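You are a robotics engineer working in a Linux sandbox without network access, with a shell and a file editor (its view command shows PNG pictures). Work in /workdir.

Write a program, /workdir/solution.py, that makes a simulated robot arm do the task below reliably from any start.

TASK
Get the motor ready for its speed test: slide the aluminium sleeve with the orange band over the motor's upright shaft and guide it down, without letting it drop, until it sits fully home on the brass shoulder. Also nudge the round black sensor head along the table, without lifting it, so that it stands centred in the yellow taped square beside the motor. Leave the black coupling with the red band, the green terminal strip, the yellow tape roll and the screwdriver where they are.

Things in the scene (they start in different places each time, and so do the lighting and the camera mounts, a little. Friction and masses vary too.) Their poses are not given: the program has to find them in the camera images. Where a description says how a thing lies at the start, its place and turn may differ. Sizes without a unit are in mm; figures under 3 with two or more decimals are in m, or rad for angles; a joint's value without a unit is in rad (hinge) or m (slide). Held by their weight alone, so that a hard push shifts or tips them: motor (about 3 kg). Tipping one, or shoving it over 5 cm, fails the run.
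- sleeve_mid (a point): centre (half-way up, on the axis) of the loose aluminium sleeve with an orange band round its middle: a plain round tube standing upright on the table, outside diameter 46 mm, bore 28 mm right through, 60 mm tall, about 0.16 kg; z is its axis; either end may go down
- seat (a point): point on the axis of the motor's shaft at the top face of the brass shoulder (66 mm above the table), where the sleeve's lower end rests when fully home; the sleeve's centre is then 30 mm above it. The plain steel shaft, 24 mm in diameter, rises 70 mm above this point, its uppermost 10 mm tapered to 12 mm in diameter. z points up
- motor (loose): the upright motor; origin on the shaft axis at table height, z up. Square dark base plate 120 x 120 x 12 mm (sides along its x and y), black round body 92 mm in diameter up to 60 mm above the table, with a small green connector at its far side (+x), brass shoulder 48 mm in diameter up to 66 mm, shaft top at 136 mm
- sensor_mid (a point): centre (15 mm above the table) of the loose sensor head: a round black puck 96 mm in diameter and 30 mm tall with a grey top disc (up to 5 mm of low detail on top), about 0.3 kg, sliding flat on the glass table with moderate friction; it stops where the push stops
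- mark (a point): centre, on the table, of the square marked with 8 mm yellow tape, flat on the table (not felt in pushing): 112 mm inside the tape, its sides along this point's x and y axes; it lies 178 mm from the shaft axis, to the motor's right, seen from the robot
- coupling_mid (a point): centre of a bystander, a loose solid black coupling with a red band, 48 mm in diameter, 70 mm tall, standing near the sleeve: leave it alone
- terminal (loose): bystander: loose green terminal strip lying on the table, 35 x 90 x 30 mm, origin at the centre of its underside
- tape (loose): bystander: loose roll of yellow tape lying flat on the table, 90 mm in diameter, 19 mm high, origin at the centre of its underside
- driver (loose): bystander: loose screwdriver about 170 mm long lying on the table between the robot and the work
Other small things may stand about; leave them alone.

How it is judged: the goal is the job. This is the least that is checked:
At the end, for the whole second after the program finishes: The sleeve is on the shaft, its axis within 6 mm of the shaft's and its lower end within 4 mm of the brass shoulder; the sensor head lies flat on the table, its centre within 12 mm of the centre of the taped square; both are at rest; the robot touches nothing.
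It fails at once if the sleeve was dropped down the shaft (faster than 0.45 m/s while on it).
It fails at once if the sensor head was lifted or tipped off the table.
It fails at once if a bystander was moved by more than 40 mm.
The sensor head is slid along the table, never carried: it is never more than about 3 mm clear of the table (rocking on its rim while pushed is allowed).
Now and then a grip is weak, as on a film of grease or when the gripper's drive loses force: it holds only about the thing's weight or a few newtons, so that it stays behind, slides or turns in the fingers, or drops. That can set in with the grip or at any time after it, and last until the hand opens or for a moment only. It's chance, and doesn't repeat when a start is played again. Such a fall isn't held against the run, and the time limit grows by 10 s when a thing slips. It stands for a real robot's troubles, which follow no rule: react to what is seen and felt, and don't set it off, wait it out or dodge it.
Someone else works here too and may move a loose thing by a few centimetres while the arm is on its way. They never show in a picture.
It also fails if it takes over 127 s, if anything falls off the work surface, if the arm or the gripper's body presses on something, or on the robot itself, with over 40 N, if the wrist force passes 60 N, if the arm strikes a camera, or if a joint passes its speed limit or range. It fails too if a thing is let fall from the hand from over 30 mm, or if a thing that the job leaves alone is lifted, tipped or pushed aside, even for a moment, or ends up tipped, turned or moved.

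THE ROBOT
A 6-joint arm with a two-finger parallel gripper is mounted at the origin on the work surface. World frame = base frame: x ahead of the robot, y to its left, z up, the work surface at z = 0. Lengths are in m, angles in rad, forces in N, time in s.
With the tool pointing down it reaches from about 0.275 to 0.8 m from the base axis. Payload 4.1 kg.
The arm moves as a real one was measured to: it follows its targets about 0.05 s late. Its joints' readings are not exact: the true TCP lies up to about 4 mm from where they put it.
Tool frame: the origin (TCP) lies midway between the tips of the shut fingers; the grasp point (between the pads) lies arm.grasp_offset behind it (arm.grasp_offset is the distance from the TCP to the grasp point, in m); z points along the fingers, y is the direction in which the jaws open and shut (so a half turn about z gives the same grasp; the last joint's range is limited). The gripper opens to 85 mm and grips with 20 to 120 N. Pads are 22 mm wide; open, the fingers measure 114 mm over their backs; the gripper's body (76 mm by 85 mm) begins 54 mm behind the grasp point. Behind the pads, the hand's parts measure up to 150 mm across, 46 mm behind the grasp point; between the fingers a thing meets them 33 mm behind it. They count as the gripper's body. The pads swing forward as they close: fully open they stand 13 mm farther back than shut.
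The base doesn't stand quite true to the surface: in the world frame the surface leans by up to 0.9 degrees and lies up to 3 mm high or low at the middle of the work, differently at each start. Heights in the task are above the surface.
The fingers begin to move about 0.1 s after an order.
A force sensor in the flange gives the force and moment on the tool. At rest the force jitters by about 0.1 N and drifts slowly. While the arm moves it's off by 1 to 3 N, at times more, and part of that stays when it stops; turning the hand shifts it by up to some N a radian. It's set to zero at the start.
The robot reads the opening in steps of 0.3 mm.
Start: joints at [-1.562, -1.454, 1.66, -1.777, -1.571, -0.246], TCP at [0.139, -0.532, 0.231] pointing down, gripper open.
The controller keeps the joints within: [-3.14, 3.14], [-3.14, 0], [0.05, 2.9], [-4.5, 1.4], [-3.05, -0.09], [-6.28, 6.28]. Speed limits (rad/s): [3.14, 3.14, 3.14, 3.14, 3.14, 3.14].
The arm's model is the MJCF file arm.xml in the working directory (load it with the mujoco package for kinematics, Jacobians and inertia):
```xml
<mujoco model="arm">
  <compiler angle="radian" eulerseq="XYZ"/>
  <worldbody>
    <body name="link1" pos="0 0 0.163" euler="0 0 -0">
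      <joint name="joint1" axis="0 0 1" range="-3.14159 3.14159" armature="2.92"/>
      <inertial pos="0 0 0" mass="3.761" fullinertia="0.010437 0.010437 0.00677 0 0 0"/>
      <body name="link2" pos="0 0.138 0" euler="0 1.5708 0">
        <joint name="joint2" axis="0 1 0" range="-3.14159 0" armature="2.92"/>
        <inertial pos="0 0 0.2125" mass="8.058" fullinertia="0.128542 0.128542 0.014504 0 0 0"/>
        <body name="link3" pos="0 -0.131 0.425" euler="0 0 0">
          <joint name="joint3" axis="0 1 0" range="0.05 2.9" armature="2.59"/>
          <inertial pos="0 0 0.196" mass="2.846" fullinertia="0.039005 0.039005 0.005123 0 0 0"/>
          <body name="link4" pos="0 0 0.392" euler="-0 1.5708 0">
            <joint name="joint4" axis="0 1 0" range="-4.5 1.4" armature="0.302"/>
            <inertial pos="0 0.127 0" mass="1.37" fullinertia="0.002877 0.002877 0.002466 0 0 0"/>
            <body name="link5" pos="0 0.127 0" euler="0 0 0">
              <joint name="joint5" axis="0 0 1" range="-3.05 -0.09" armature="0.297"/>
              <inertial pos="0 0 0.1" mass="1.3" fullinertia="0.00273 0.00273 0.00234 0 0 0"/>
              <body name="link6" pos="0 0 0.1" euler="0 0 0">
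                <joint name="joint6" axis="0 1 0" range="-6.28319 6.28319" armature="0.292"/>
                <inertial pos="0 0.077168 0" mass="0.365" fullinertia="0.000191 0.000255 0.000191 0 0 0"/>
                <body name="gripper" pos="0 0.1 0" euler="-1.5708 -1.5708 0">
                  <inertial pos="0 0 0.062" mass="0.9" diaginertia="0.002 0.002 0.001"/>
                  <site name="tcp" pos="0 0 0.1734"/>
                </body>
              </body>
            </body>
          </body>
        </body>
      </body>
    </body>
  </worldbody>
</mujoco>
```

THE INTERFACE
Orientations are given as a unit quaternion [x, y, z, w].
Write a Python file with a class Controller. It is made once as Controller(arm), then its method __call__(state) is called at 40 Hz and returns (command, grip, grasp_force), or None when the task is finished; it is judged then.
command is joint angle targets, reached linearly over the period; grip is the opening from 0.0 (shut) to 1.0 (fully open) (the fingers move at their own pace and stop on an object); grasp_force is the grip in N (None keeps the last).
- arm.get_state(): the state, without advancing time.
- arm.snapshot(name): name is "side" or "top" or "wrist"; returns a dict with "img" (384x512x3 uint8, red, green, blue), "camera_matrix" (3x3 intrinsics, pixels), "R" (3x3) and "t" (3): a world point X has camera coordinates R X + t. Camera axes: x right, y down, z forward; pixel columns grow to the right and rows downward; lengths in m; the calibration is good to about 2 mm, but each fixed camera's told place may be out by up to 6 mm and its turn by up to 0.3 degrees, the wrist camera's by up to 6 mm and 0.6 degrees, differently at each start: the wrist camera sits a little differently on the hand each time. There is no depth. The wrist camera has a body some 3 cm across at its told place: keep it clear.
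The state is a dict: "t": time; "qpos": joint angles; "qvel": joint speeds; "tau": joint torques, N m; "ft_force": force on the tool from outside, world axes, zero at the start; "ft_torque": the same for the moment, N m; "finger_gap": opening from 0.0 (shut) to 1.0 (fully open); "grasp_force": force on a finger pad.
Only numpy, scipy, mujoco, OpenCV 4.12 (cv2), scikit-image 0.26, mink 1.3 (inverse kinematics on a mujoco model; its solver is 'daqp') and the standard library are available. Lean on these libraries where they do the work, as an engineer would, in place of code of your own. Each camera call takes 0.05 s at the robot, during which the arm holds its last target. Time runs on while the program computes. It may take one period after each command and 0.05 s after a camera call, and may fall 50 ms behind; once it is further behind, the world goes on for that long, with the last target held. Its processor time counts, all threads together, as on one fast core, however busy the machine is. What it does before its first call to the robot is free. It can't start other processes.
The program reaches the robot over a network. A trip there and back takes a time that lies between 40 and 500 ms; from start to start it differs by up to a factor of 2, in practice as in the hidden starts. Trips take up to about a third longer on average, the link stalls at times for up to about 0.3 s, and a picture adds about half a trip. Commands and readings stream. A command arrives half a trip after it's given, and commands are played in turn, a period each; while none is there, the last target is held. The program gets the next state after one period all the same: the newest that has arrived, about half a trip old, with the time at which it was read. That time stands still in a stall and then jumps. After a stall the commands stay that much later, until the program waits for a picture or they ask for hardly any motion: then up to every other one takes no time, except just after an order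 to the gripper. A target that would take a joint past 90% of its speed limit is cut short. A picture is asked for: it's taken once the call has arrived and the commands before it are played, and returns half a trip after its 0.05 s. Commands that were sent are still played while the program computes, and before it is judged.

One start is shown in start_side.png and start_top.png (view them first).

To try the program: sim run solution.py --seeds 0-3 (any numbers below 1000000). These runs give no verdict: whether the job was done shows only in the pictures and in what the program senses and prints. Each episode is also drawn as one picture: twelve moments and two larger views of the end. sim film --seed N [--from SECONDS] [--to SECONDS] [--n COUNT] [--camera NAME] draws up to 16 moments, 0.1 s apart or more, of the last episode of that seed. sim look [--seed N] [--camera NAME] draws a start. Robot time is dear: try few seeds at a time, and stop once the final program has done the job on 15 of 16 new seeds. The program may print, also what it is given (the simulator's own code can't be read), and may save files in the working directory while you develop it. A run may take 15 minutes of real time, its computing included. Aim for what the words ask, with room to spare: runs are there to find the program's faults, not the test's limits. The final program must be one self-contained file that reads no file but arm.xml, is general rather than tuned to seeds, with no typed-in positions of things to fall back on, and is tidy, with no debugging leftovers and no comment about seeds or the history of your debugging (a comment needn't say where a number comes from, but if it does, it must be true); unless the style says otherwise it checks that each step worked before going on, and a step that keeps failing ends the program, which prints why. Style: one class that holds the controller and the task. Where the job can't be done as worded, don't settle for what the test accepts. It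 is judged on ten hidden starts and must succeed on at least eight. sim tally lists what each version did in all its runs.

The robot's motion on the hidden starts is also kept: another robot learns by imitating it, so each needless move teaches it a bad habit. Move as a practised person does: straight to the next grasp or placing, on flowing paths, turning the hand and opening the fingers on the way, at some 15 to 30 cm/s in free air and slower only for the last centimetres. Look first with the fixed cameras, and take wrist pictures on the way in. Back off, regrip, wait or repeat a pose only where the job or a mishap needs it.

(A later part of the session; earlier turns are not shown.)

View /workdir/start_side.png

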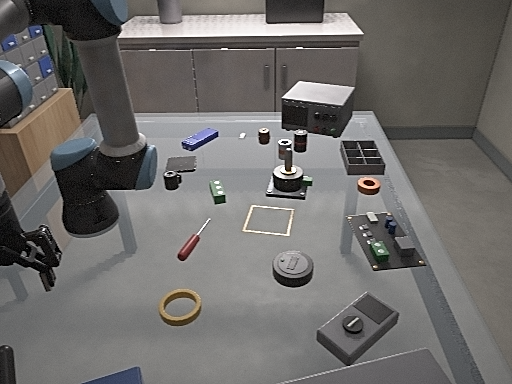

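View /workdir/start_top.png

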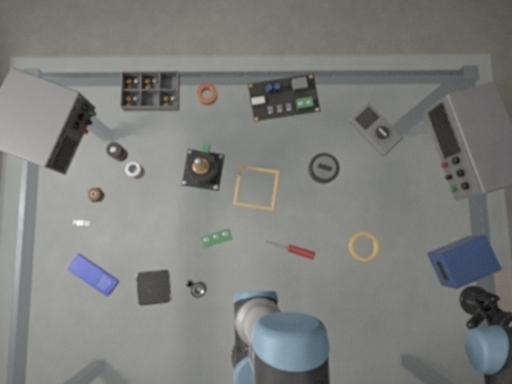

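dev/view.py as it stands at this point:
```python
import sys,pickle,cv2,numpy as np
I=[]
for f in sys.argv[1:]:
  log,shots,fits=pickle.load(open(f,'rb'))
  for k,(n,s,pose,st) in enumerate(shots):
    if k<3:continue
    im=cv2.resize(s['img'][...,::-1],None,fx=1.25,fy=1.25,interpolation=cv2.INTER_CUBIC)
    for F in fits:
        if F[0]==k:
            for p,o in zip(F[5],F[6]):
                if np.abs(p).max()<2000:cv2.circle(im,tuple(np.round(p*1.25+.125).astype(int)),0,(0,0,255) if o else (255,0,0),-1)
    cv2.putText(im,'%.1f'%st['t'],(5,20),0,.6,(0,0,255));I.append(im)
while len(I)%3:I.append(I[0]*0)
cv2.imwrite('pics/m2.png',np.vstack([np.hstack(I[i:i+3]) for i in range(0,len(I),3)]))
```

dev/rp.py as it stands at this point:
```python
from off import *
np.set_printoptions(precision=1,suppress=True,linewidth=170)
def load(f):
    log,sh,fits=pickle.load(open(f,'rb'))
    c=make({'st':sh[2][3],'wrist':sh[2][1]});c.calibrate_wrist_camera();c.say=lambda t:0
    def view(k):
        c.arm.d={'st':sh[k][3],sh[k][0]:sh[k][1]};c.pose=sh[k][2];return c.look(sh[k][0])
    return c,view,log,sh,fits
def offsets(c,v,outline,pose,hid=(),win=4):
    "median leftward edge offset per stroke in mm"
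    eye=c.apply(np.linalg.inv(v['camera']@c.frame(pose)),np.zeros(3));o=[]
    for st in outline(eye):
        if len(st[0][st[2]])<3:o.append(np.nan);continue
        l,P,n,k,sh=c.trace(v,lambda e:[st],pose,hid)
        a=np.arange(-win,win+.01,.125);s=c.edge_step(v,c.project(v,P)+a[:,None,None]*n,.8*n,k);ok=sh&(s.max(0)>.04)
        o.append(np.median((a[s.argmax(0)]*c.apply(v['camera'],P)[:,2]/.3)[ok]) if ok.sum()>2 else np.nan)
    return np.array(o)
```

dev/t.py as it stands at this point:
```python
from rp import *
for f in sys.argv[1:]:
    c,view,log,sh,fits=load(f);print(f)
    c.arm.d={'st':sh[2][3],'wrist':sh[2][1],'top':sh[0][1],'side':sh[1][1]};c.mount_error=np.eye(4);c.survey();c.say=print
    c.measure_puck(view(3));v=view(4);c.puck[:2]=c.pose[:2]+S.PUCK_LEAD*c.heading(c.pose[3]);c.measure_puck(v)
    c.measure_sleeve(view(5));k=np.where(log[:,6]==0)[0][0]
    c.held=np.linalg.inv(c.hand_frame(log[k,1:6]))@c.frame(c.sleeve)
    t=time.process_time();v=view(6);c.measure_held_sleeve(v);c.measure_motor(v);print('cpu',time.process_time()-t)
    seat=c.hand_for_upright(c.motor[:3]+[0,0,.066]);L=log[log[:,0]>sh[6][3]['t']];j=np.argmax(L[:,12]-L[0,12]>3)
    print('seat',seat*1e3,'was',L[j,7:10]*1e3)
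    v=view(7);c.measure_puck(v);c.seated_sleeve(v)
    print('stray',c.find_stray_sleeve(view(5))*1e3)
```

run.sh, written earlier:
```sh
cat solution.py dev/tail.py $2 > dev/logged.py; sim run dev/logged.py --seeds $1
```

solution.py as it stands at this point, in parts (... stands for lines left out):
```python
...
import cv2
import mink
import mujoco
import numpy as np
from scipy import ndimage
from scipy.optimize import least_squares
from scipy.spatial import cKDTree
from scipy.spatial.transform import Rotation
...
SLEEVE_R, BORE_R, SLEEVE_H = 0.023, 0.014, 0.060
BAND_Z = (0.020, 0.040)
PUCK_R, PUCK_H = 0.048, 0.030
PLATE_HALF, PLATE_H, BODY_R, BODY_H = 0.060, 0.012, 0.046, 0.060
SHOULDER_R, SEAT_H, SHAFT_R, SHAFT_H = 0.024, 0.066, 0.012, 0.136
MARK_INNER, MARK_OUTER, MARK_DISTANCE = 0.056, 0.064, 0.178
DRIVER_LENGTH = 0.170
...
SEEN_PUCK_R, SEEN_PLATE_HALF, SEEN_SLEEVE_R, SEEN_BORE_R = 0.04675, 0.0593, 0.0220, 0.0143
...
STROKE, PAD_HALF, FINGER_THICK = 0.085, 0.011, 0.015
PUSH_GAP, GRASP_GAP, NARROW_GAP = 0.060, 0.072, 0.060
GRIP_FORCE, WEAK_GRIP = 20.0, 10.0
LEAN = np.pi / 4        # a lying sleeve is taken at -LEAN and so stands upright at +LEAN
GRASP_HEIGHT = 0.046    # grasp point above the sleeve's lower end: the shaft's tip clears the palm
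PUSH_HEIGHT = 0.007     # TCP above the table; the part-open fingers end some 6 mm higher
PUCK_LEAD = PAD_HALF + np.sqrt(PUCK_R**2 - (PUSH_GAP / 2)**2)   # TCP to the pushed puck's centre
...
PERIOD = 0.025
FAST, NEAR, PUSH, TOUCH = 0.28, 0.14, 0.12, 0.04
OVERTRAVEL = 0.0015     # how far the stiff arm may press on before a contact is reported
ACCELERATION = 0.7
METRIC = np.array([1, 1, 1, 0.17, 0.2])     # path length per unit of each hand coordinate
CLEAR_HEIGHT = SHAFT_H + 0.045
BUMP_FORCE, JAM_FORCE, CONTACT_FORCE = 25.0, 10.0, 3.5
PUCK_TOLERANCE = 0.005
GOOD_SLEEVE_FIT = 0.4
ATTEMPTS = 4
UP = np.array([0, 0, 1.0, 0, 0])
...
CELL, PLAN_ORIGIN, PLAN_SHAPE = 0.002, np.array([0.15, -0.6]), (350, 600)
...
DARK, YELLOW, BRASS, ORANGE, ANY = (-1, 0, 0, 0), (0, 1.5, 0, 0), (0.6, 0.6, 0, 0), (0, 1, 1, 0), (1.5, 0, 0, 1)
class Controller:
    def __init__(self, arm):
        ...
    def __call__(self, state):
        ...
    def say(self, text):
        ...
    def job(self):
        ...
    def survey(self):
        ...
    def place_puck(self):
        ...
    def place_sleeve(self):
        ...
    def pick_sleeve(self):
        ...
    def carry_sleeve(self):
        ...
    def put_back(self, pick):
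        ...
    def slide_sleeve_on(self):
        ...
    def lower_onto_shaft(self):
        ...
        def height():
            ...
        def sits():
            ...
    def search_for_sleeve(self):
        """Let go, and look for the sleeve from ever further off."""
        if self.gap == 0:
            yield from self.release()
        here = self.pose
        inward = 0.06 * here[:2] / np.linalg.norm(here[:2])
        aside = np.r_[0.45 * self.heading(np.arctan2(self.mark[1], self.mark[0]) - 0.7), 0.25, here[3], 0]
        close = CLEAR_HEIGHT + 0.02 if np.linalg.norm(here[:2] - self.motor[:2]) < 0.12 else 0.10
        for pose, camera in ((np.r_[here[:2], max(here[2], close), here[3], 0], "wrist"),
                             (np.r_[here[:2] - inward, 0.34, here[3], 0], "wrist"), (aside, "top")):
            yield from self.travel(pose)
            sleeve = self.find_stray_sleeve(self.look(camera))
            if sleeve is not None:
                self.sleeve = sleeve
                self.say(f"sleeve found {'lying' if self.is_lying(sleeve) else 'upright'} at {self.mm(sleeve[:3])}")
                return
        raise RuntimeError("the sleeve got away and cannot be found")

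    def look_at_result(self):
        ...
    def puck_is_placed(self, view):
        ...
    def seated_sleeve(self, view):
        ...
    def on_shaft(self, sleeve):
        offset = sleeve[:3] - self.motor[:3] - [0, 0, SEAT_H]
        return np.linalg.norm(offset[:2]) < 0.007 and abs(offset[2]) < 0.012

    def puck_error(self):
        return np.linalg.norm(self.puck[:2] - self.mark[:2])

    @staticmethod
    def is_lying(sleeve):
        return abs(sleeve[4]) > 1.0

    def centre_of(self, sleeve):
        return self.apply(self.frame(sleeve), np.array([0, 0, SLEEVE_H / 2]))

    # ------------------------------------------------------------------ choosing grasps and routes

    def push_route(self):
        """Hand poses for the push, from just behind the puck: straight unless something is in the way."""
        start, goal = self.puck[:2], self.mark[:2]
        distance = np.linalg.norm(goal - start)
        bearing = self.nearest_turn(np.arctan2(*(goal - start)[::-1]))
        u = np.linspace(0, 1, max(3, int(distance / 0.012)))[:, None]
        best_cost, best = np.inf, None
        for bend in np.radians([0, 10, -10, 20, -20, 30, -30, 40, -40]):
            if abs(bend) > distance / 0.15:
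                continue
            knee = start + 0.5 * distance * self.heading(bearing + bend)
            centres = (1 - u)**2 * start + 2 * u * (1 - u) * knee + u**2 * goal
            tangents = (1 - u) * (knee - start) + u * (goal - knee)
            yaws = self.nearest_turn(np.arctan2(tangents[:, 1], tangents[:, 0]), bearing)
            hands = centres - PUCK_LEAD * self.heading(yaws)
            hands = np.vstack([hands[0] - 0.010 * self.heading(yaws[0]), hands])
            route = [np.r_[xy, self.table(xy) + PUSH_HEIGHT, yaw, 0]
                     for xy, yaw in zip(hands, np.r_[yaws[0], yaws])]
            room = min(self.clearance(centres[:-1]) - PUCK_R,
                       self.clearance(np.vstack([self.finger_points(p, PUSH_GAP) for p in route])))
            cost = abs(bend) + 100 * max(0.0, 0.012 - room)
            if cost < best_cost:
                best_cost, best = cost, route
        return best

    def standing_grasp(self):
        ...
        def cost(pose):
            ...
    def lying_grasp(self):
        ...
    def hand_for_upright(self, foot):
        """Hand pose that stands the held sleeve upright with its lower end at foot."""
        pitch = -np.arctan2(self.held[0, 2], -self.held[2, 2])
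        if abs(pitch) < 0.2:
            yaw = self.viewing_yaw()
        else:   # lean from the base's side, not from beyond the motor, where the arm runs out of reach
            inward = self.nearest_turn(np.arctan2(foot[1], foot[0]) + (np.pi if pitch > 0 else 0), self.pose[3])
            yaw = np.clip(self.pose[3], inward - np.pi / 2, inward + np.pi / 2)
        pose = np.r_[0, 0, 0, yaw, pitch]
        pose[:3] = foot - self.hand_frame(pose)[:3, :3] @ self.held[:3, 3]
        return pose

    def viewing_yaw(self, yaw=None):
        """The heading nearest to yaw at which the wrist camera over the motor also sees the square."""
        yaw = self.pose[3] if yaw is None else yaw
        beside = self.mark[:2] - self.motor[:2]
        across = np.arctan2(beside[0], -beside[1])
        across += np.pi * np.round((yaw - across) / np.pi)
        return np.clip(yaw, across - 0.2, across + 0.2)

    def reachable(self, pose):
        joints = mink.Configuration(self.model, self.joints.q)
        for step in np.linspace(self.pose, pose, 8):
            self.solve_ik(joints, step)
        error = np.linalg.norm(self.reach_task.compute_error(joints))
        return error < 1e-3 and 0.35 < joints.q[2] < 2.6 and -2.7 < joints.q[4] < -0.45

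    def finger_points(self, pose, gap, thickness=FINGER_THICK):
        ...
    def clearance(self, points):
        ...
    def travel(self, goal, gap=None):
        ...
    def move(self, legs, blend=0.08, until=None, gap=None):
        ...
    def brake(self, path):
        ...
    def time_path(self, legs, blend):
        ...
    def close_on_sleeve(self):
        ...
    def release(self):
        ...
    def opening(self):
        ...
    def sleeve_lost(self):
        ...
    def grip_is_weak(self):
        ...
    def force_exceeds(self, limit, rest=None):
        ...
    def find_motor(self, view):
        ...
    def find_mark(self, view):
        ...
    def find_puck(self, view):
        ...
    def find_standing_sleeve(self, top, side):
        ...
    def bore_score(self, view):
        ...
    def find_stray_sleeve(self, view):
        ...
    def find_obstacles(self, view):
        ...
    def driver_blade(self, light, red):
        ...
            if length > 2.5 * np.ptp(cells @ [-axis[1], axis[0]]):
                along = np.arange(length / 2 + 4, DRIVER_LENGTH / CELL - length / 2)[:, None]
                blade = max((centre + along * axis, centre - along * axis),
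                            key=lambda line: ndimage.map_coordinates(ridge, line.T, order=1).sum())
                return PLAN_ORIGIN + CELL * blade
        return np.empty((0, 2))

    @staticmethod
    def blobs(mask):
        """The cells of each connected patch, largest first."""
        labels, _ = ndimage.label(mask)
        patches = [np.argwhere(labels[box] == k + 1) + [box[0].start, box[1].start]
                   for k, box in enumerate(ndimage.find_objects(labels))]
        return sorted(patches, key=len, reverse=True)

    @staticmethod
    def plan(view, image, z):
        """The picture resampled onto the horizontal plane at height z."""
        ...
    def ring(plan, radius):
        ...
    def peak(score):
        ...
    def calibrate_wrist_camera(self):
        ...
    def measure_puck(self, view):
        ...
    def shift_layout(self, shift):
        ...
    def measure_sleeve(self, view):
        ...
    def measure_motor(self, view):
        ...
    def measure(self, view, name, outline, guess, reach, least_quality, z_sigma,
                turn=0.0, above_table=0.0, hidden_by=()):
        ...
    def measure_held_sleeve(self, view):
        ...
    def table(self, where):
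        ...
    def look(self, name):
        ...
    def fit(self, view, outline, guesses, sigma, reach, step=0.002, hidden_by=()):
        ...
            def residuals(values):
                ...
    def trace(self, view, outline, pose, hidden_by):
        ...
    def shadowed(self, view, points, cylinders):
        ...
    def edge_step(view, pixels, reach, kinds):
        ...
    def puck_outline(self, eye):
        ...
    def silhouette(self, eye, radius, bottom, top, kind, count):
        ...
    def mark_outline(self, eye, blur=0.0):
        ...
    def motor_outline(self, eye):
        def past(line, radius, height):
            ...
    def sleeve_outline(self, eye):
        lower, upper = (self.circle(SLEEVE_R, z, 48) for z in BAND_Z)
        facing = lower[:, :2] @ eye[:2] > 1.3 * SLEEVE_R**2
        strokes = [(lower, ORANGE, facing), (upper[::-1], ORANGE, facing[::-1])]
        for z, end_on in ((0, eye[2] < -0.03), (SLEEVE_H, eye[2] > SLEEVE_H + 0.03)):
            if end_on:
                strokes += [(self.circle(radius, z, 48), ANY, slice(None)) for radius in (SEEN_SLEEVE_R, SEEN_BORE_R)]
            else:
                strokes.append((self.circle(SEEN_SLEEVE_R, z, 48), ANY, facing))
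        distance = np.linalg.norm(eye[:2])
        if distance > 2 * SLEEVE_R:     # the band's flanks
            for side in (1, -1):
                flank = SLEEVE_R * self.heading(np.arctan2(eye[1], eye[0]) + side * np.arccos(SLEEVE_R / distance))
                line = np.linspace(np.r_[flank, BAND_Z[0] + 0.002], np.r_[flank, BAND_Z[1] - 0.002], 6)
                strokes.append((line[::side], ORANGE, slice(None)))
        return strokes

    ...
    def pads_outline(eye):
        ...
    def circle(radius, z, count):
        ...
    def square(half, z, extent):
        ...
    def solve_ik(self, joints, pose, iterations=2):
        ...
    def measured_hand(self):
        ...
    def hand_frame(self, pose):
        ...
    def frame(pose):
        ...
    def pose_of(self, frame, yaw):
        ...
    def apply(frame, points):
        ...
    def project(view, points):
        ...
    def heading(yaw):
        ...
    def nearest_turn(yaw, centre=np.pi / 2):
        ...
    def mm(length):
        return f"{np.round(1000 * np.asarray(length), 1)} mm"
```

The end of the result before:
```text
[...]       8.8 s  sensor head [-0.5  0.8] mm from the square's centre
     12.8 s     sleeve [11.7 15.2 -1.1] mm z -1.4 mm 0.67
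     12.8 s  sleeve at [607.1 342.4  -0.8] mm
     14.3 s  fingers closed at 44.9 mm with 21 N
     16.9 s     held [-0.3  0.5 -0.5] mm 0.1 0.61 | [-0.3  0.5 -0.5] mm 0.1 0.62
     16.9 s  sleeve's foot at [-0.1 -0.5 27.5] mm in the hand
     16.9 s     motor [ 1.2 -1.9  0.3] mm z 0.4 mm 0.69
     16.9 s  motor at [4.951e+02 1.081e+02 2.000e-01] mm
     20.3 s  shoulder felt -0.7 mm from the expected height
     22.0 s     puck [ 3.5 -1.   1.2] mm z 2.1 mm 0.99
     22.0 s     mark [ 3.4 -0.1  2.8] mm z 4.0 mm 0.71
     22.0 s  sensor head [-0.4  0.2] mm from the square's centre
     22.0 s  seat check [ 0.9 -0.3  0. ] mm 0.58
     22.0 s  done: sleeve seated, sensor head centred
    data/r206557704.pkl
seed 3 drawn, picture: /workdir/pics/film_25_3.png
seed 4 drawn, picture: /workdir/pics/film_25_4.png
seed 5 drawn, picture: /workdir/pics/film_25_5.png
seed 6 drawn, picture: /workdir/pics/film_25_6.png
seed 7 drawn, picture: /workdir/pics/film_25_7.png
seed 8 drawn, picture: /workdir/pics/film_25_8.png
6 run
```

```bash
cd /workdir; python - <<'E'
import pickle,numpy as np
np.set_printoptions(precision=3,suppress=True,linewidth=170)
for f,t,p in(('206277435',9.7,(.628,.32,.03)),('206557704',12.0,(.595,.327,.03)),('202957412',12.9,(.482,.265,.03))):
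    log,sh,_=pickle.load(open(f'data/r{f}.pkl','rb'));q=log[np.argmin(abs(log[:,0]-t)),7:10];print(q-p,np.linalg.norm(q-p))
s=open('solution.py').read()
i=s.index("        beside = self.mark[:2] - self.motor[:2]\n        across");j=s.index("    def reachable")
s=s[:i]+'''        bearing = self.nearest_turn(self.bearing(self.mark[:2] - self.motor[:2]), yaw)
        return bearing + np.copysign(np.clip(abs(yaw - bearing), 1.2, 1.65), yaw - bearing)

'''+s[j:]
s=s.replace("np.arctan2(*(goal - start)[::-1])","self.bearing(goal - start)").replace("np.arctan2(tangents[:, 1], tangents[:, 0])","self.bearing(tangents)").replace("np.arctan2(foot[1], foot[0])","self.bearing(foot)").replace("np.arctan2(self.mark[1], self.mark[0])","self.bearing(self.mark)").replace("np.arctan2(eye[1], eye[0])","self.bearing(eye)")
s=s.replace('''    @staticmethod
    def nearest_turn''','''    @staticmethod
    def bearing(vector):
        return np.arctan2(vector[..., 1], vector[..., 0])

    @staticmethod
    def nearest_turn''')
s=s.replace('''f"{np.round(1000 * np.asarray(length), 1)} mm"''','''", ".join(f"{1000 * value:.1f}" for value in np.atleast_1d(length)) + " mm"''')
open('solution.py','w').write(s)
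E
cat > dev/tip.py <<'E'
_B2=Controller
class Controller(_B2):
    _done=False
    def place_puck(s):
        if s.layout_is_rough: yield from super().place_puck()
    def carry_sleeve(s):
        if s._done: return (yield from super().carry_sleeve())
        s._done=True
        rng=np.random.default_rng(int(s.motor[0]*1e5))
        c=[np.r_[s.pose[:2]+rng.uniform(-.12,.12,2)] for _ in range(12)]
        xy=max((x for x in c if .42<np.linalg.norm(x)<.68),key=lambda x:s.clearance(x[None]))
        p=s.pose;yaw=p[3]+rng.uniform(-.8,.8)
        g=np.r_[xy,s.table(xy)+.042,yaw,-.85]
        yield from s.move([(p+.11*UP,FAST),(g+.11*UP,NEAR),(g,NEAR)],blend=.03)
        s.gap=.07
        for _ in range(30):yield
        return False
E
sh dev/run.sh 6-7 dev/tip.py; python dev/view.py $(ls -t data/r*.pkl|head -2)
```

View /workdir/pics/m2.png

```text
[-0.054 -0.237  0.151] 0.28600526432213225
[-0.016 -0.07   0.146] 0.16262726924286075
[ 0.017 -0.08   0.15 ] 0.1705915957727218
seed 6: ran (36.72 s, 0.71 s of it while the program computed)
  peaks (forces smoothed over 0.04 s; joint_speed as a share of its limit): {'wrist_N': 21.1, 'joint_speed': 0.74}
  printed:
      2.2 s  motor 566.1, 142.8 mm, square 525.3, -30.8 mm, sensor head 545.0, -138.6 mm, sleeve 516.0, 354.0 mm
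      6.5 s     puck -0.2, -0.0, 2.7 mm z 2.7 mm 0.99
      6.5 s     mark 0.3, -1.5, -0.5 mm z 2.1 mm 0.19
      6.5 s  sensor head 19.7, -107.8 mm from the square's centre
      9.3 s     puck -0.1, -0.2, 0.2 mm z 2.7 mm 0.86
      9.3 s     mark 1.6, -0.5, -0.3 mm z 2.3 mm 0.53
      9.3 s  sensor head -1.7, 0.4 mm from the square's centre
     13.4 s     sleeve 3.8, -4.9, -0.1 mm z 1.7 mm 0.73
     13.4 s  sleeve at 519.6, 349.1, 1.8 mm
     15.1 s  fingers closed at 44.6 mm with 21 N
     20.8 s  seat check -6.0, 2.0, 0.0 mm 0.00
     20.8 s  sleeve found lying at 495.0, 368.6, 23.7 mm
     22.3 s     sleeve 0.0, 0.3, -1.3 mm z 22.4 mm 0.45
     22.3 s  sleeve at 495.3, 368.9, 23.3 mm
     25.1 s  fingers closed at 46.0 mm with 22 N
     30.1 s     held 0.7, -2.2, -2.9 mm -5.8 0.36 | 1.7, -6.6, 1.0 mm -3.4 0.46
     30.1 s  sleeve's foot at 28.8, -0.0, 7.6 mm in the hand
     30.1 s     motor 4.2, 5.3, -4.9 mm z -2.9 mm 0.50
     30.1 s  motor at 570.4, 146.0, 0.6 mm
     32.5 s  shoulder felt 3.8 mm from the expected height
     35.1 s     puck 3.9, 0.5, 0.2 mm z 2.2 mm 0.99
     35.1 s     mark 3.5, 4.9, 0.9 mm z 3.0 mm 0.77
     35.1 s  sensor head -1.2, -3.8 mm from the square's centre
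     35.1 s  seat check 0.7, 1.1, 1.6 mm 0.74
     35.1 s  done: sleeve seated, sensor head centred
    data/r207232911.pkl
seed 7: ran (35.89 s, 0.74 s of it while the program computed)
  peaks (forces smoothed over 0.04 s; joint_speed as a share of its limit): {'wrist_N': 25.58, 'joint_speed': 0.89}
  printed:
      1.2 s  motor 524.6, 71.2 mm, square 471.3, -98.1 mm, sensor head 554.7, -277.3 mm, sleeve 478.0, 382.0 mm
      5.3 s     puck -0.0, -2.0, -0.2 mm z -0.2 mm 1.00
      5.3 s     mark -20.0, -20.0, 0.0 mm z -0.2 mm 0.00
      5.3 s  sensor head 83.4, -179.1 mm from the square's centre
      8.5 s     puck -0.1, -0.1, 0.8 mm z 0.6 mm 0.89
      8.5 s     mark 1.1, 0.9, 0.1 mm z 0.5 mm 0.60
      8.5 s  sensor head -1.2, -1.0 mm from the square's centre
     12.9 s     sleeve 6.6, -3.9, 3.5 mm z 4.6 mm 0.74
     12.9 s  sleeve at 484.2, 376.2, 2.9 mm
     14.3 s  fingers closed at 46.0 mm with 20 N
     19.9 s  seat check -2.0, 6.0, 0.0 mm 0.00
     19.9 s  sleeve found lying at 352.5, 301.6, 24.6 mm
     22.9 s     sleeve 3.7, 0.5, -2.4 mm z 22.1 mm 0.49
     22.9 s  sleeve at 355.9, 302.1, 23.8 mm
     25.5 s  fingers closed at 46.0 mm with 22 N
     30.2 s     held -3.4, -1.1, -0.6 mm -2.8 0.40 | 0.6, -0.1, -1.9 mm 4.2 0.34
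     30.2 s  sleeve's foot at 26.1, -0.5, 12.1 mm in the hand
     30.2 s     motor 7.5, -0.4, -0.1 mm z 1.1 mm 0.54
     30.2 s  motor at 532.1, 68.7, 1.2 mm
     32.3 s  shoulder felt 4.7 mm from the expected height
     34.4 s     puck 5.0, -0.5, -0.4 mm z 0.1 mm 0.96
     34.4 s     mark 11.0, -0.4, 0.5 mm z 0.9 mm 0.79
     34.4 s  sensor head -7.2, -0.8 mm from the square's centre
     34.4 s  seat check -0.4, 0.4, 3.9 mm 0.64
     34.4 s  done: sleeve seated, sensor head centred
    data/r207187656.pkl
seed 6 drawn, picture: /workdir/pics/film_27_6.png
seed 7 drawn, picture: /workdir/pics/film_27_7.png
2 run
```

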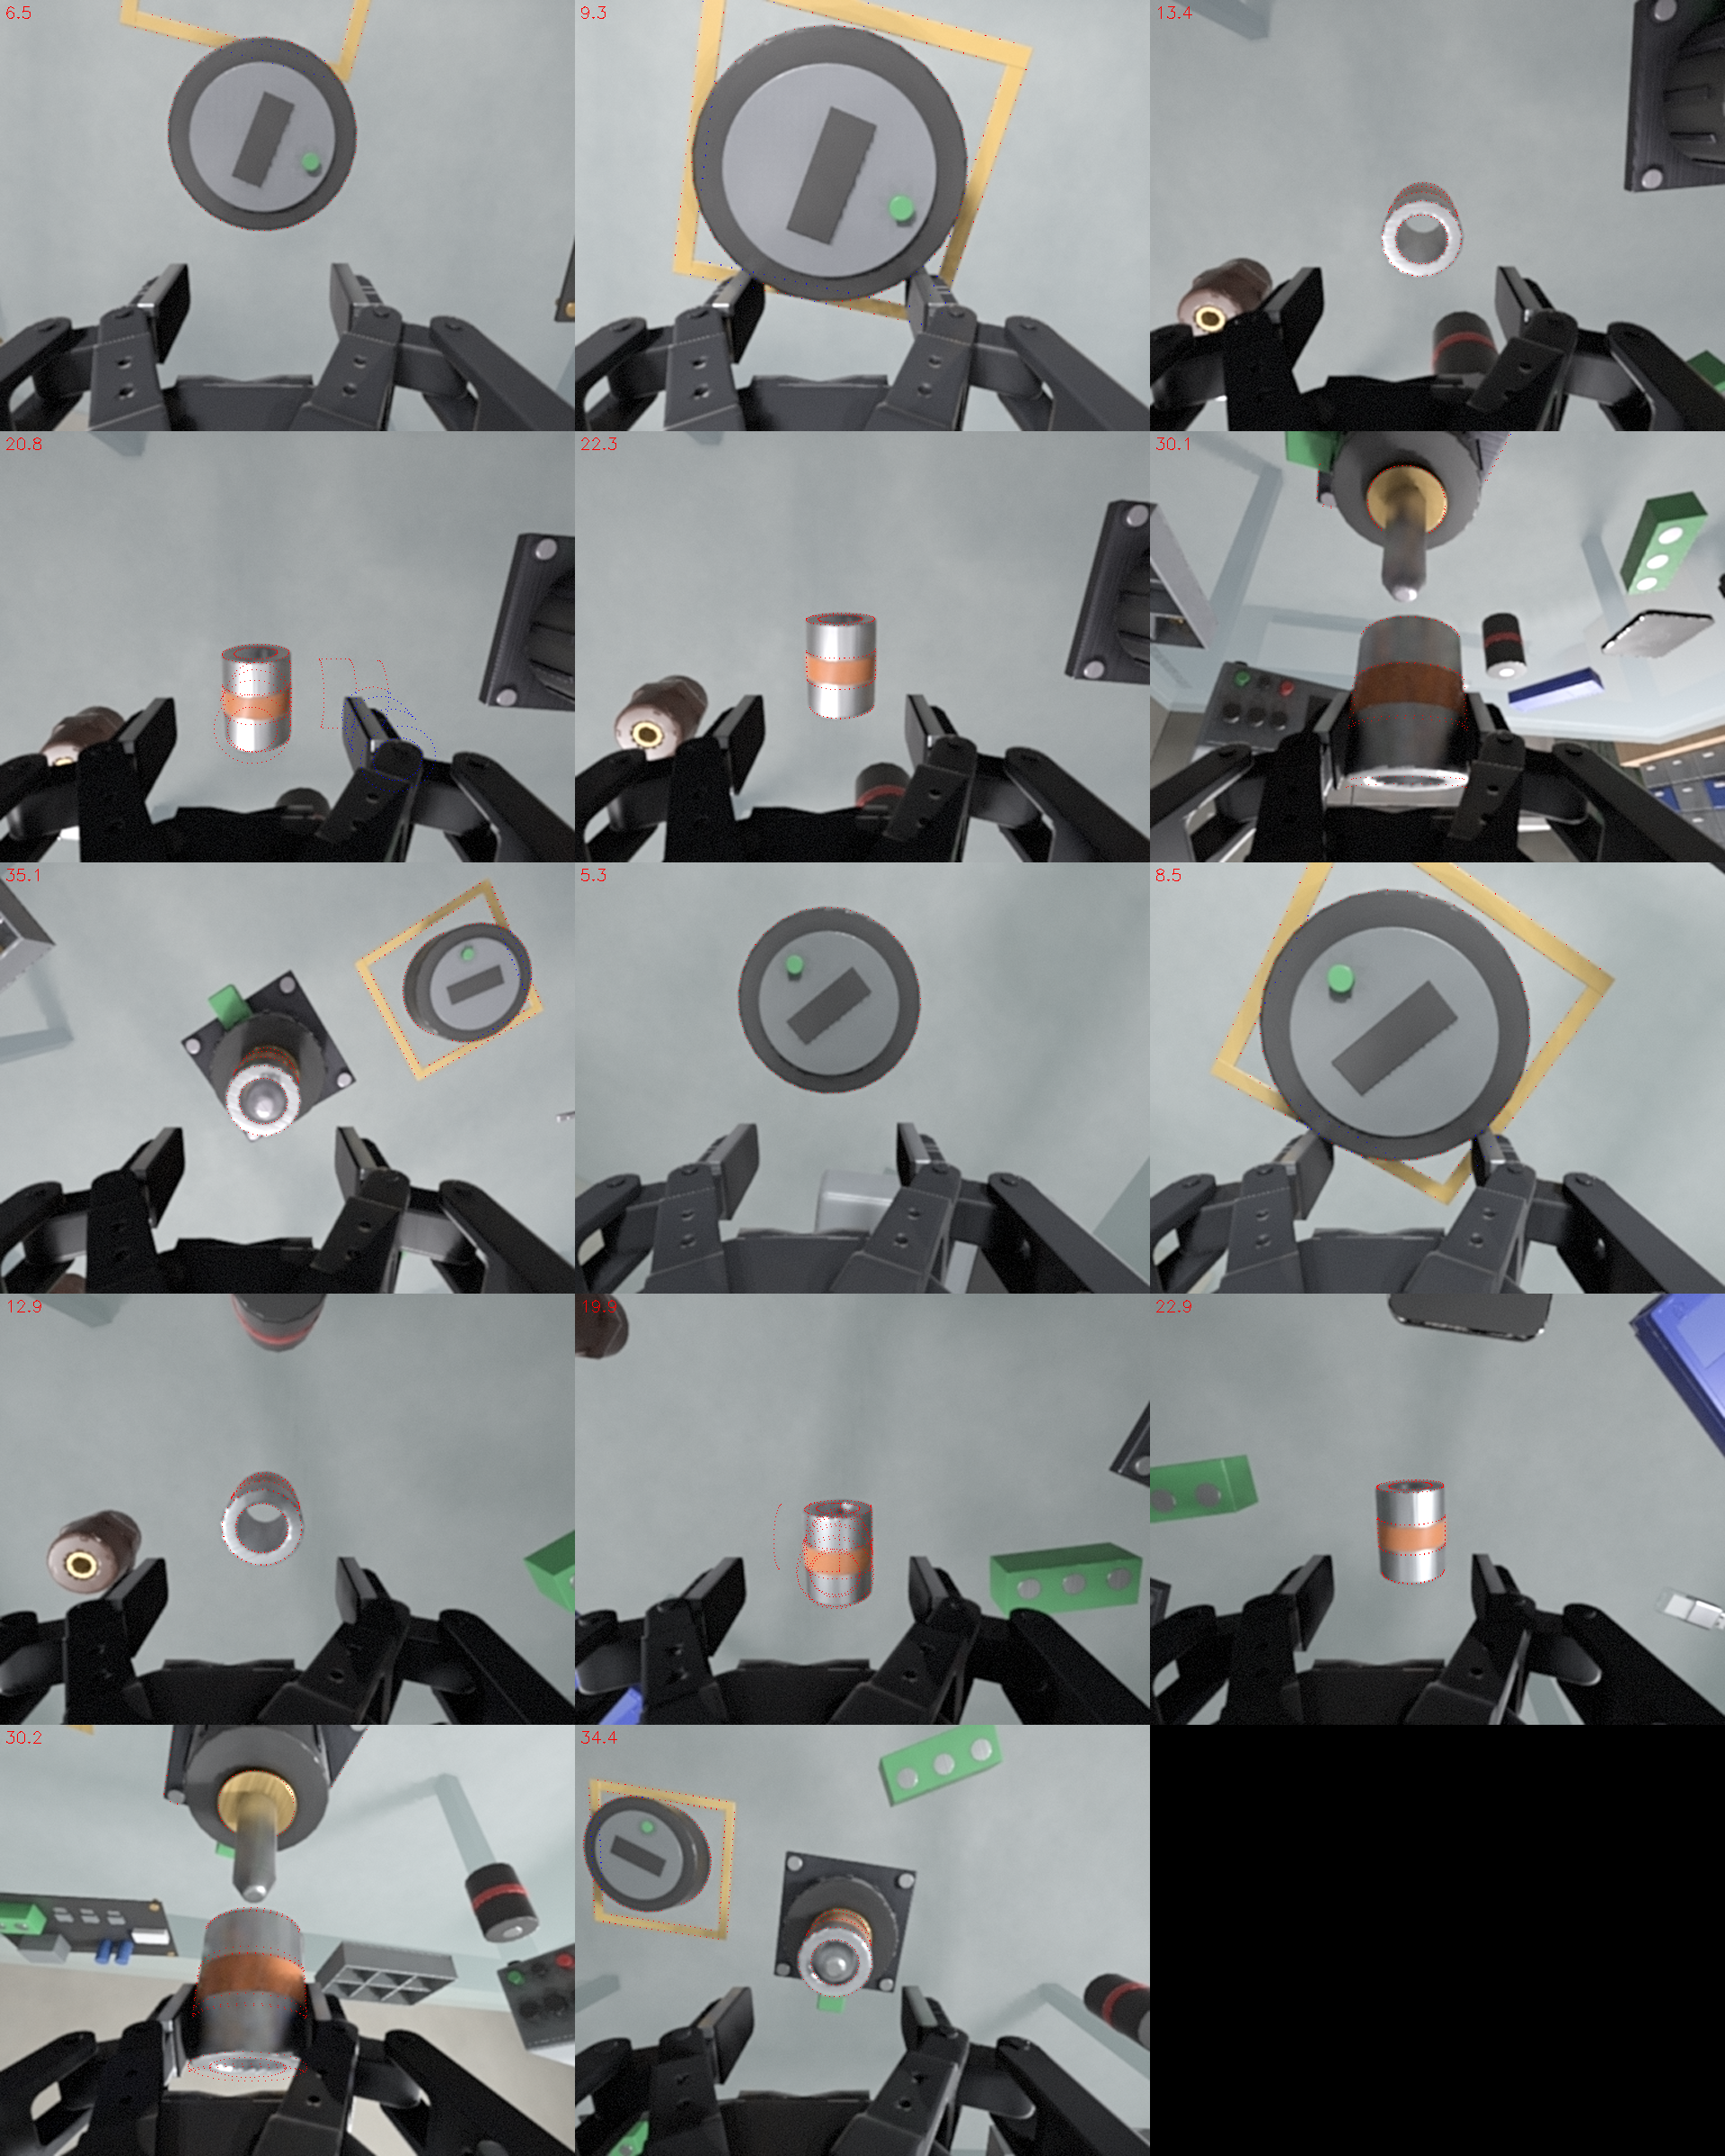

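```bash
cd /workdir; cat > dev/t.py <<'E'
from rp import *
I=[]
for f in sys.argv[1:]:
    c,view,log,sh,fits=load(f);print(f)
    for F in fits:
        if F[0]==len(sh)-1:print(F[1],F[2]*1e3,F[3]*1e3,round(F[4],2))
        if F[0] in(5,7) and F[1][0]=='s':print(F[0],offsets(c,view(F[0]),c.sleeve_outline,F[3],win=5)*10)
    k=len(sh)-1;im=cv2.resize(sh[k][1]['img'][...,::-1],None,fx=4,fy=4,interpolation=cv2.INTER_CUBIC)
    for F in fits[-4:-1:2]:
        for p in F[5]:cv2.circle(im,tuple(np.round(p*4+1.5).astype(int)),1,(0,0,255),-1)
    x=int(np.clip(fits[-2][5][:,0].mean()*4-400,0,1248));I.append(im[0:800,x:x+800])
    j=np.abs(np.diff(log[:,1:6],axis=0)).max(1);print(sh[k][3]['qvel'])
cv2.imwrite('pics/m.png',np.hstack(I))
E
python dev/t.py data/r207232911.pkl data/r207187656.pkl
```

View /workdir/pics/m.png

View /workdir/pics/film_27_7.png

```text
data/r207232911.pkl
5 [-1.8 -5.  -2.   2.7 -2.3  nan  nan]
5 [-1.8 -4.2 -2.   2.3 -2.3  nan  nan]
7 [ 21.3  16.4   0.5  -0.9 -15.5   5.7  -0.5]
7 [ 23.9  16.1   2.7   0.8 -14.6   7.5   1.4]
puck_outline [[525. -31.   2.   0.   0.   0.]] [528.8 -30.5   2.2   0.    0.    0. ] 0.99
puck_outline [[528.8 -30.5   2.    0.    0.    0. ]] [528.8 -30.6   2.    0.    0.    0. ] 0.99
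mark_outline [[ 526.7  -31.4    2.1    0.     0.  -106.4]
 [ 526.7  -31.4    2.1    0.     0.   -56.4]
 [ 526.7  -31.4    2.1    0.     0.    -6.4]] [530.2 -26.6   3.    0.    0.  -53.3] 0.77
mark_outline [[530.2 -26.6   2.2   0.    0.  -53.3]] [530.  -26.7   2.2   0.    0.  -53.7] 0.78
sleeve_outline [[570.4 146.   66.6   0.    0.    0. ]] [571.1 147.1  68.3   0.    0.    0. ] 0.74
[-0.  0.  0.  0. -0. -0.]
data/r207187656.pkl
5 [ -1.4  -5.8  -4.    2.7  -1.5 -13.5   nan]
5 [ -3.7  -4.6  -5.5   0.8  -3.1 -14.5   nan]
7 [18.6 15.6 -1.9  9.9  0.9  1.9 -2.9]
7 [15.7 19.5 -2.8  8.9 -2.8  3.8 -1. ]
puck_outline [[ 471.2 -100.3    0.5    0.     0.     0. ]] [ 476.2 -100.8    0.1    0.     0.     0. ] 0.96
puck_outline [[ 476.2 -100.8    0.4    0.     0.     0. ]] [ 476.2 -100.6    0.4    0.     0.     0. ] 0.96
mark_outline [[ 472.4  -99.3    0.4    0.     0.  -177. ]
 [ 472.4  -99.3    0.4    0.     0.  -127. ]
 [ 472.4  -99.3    0.4    0.     0.   -77. ]] [ 483.4  -99.6    0.9    0.     0.  -127.7] 0.79
mark_outline [[ 483.4  -99.6    0.5    0.     0.  -127.7]] [ 483.4  -99.8    0.5    0.     0.  -128.5] 0.79
sleeve_outline [[532.1  68.7  67.2   0.    0.    0. ]] [531.7  69.1  71.1   0.    0.    0. ] 0.64
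[-0.  0.  0. -0.  0. -0.]
```

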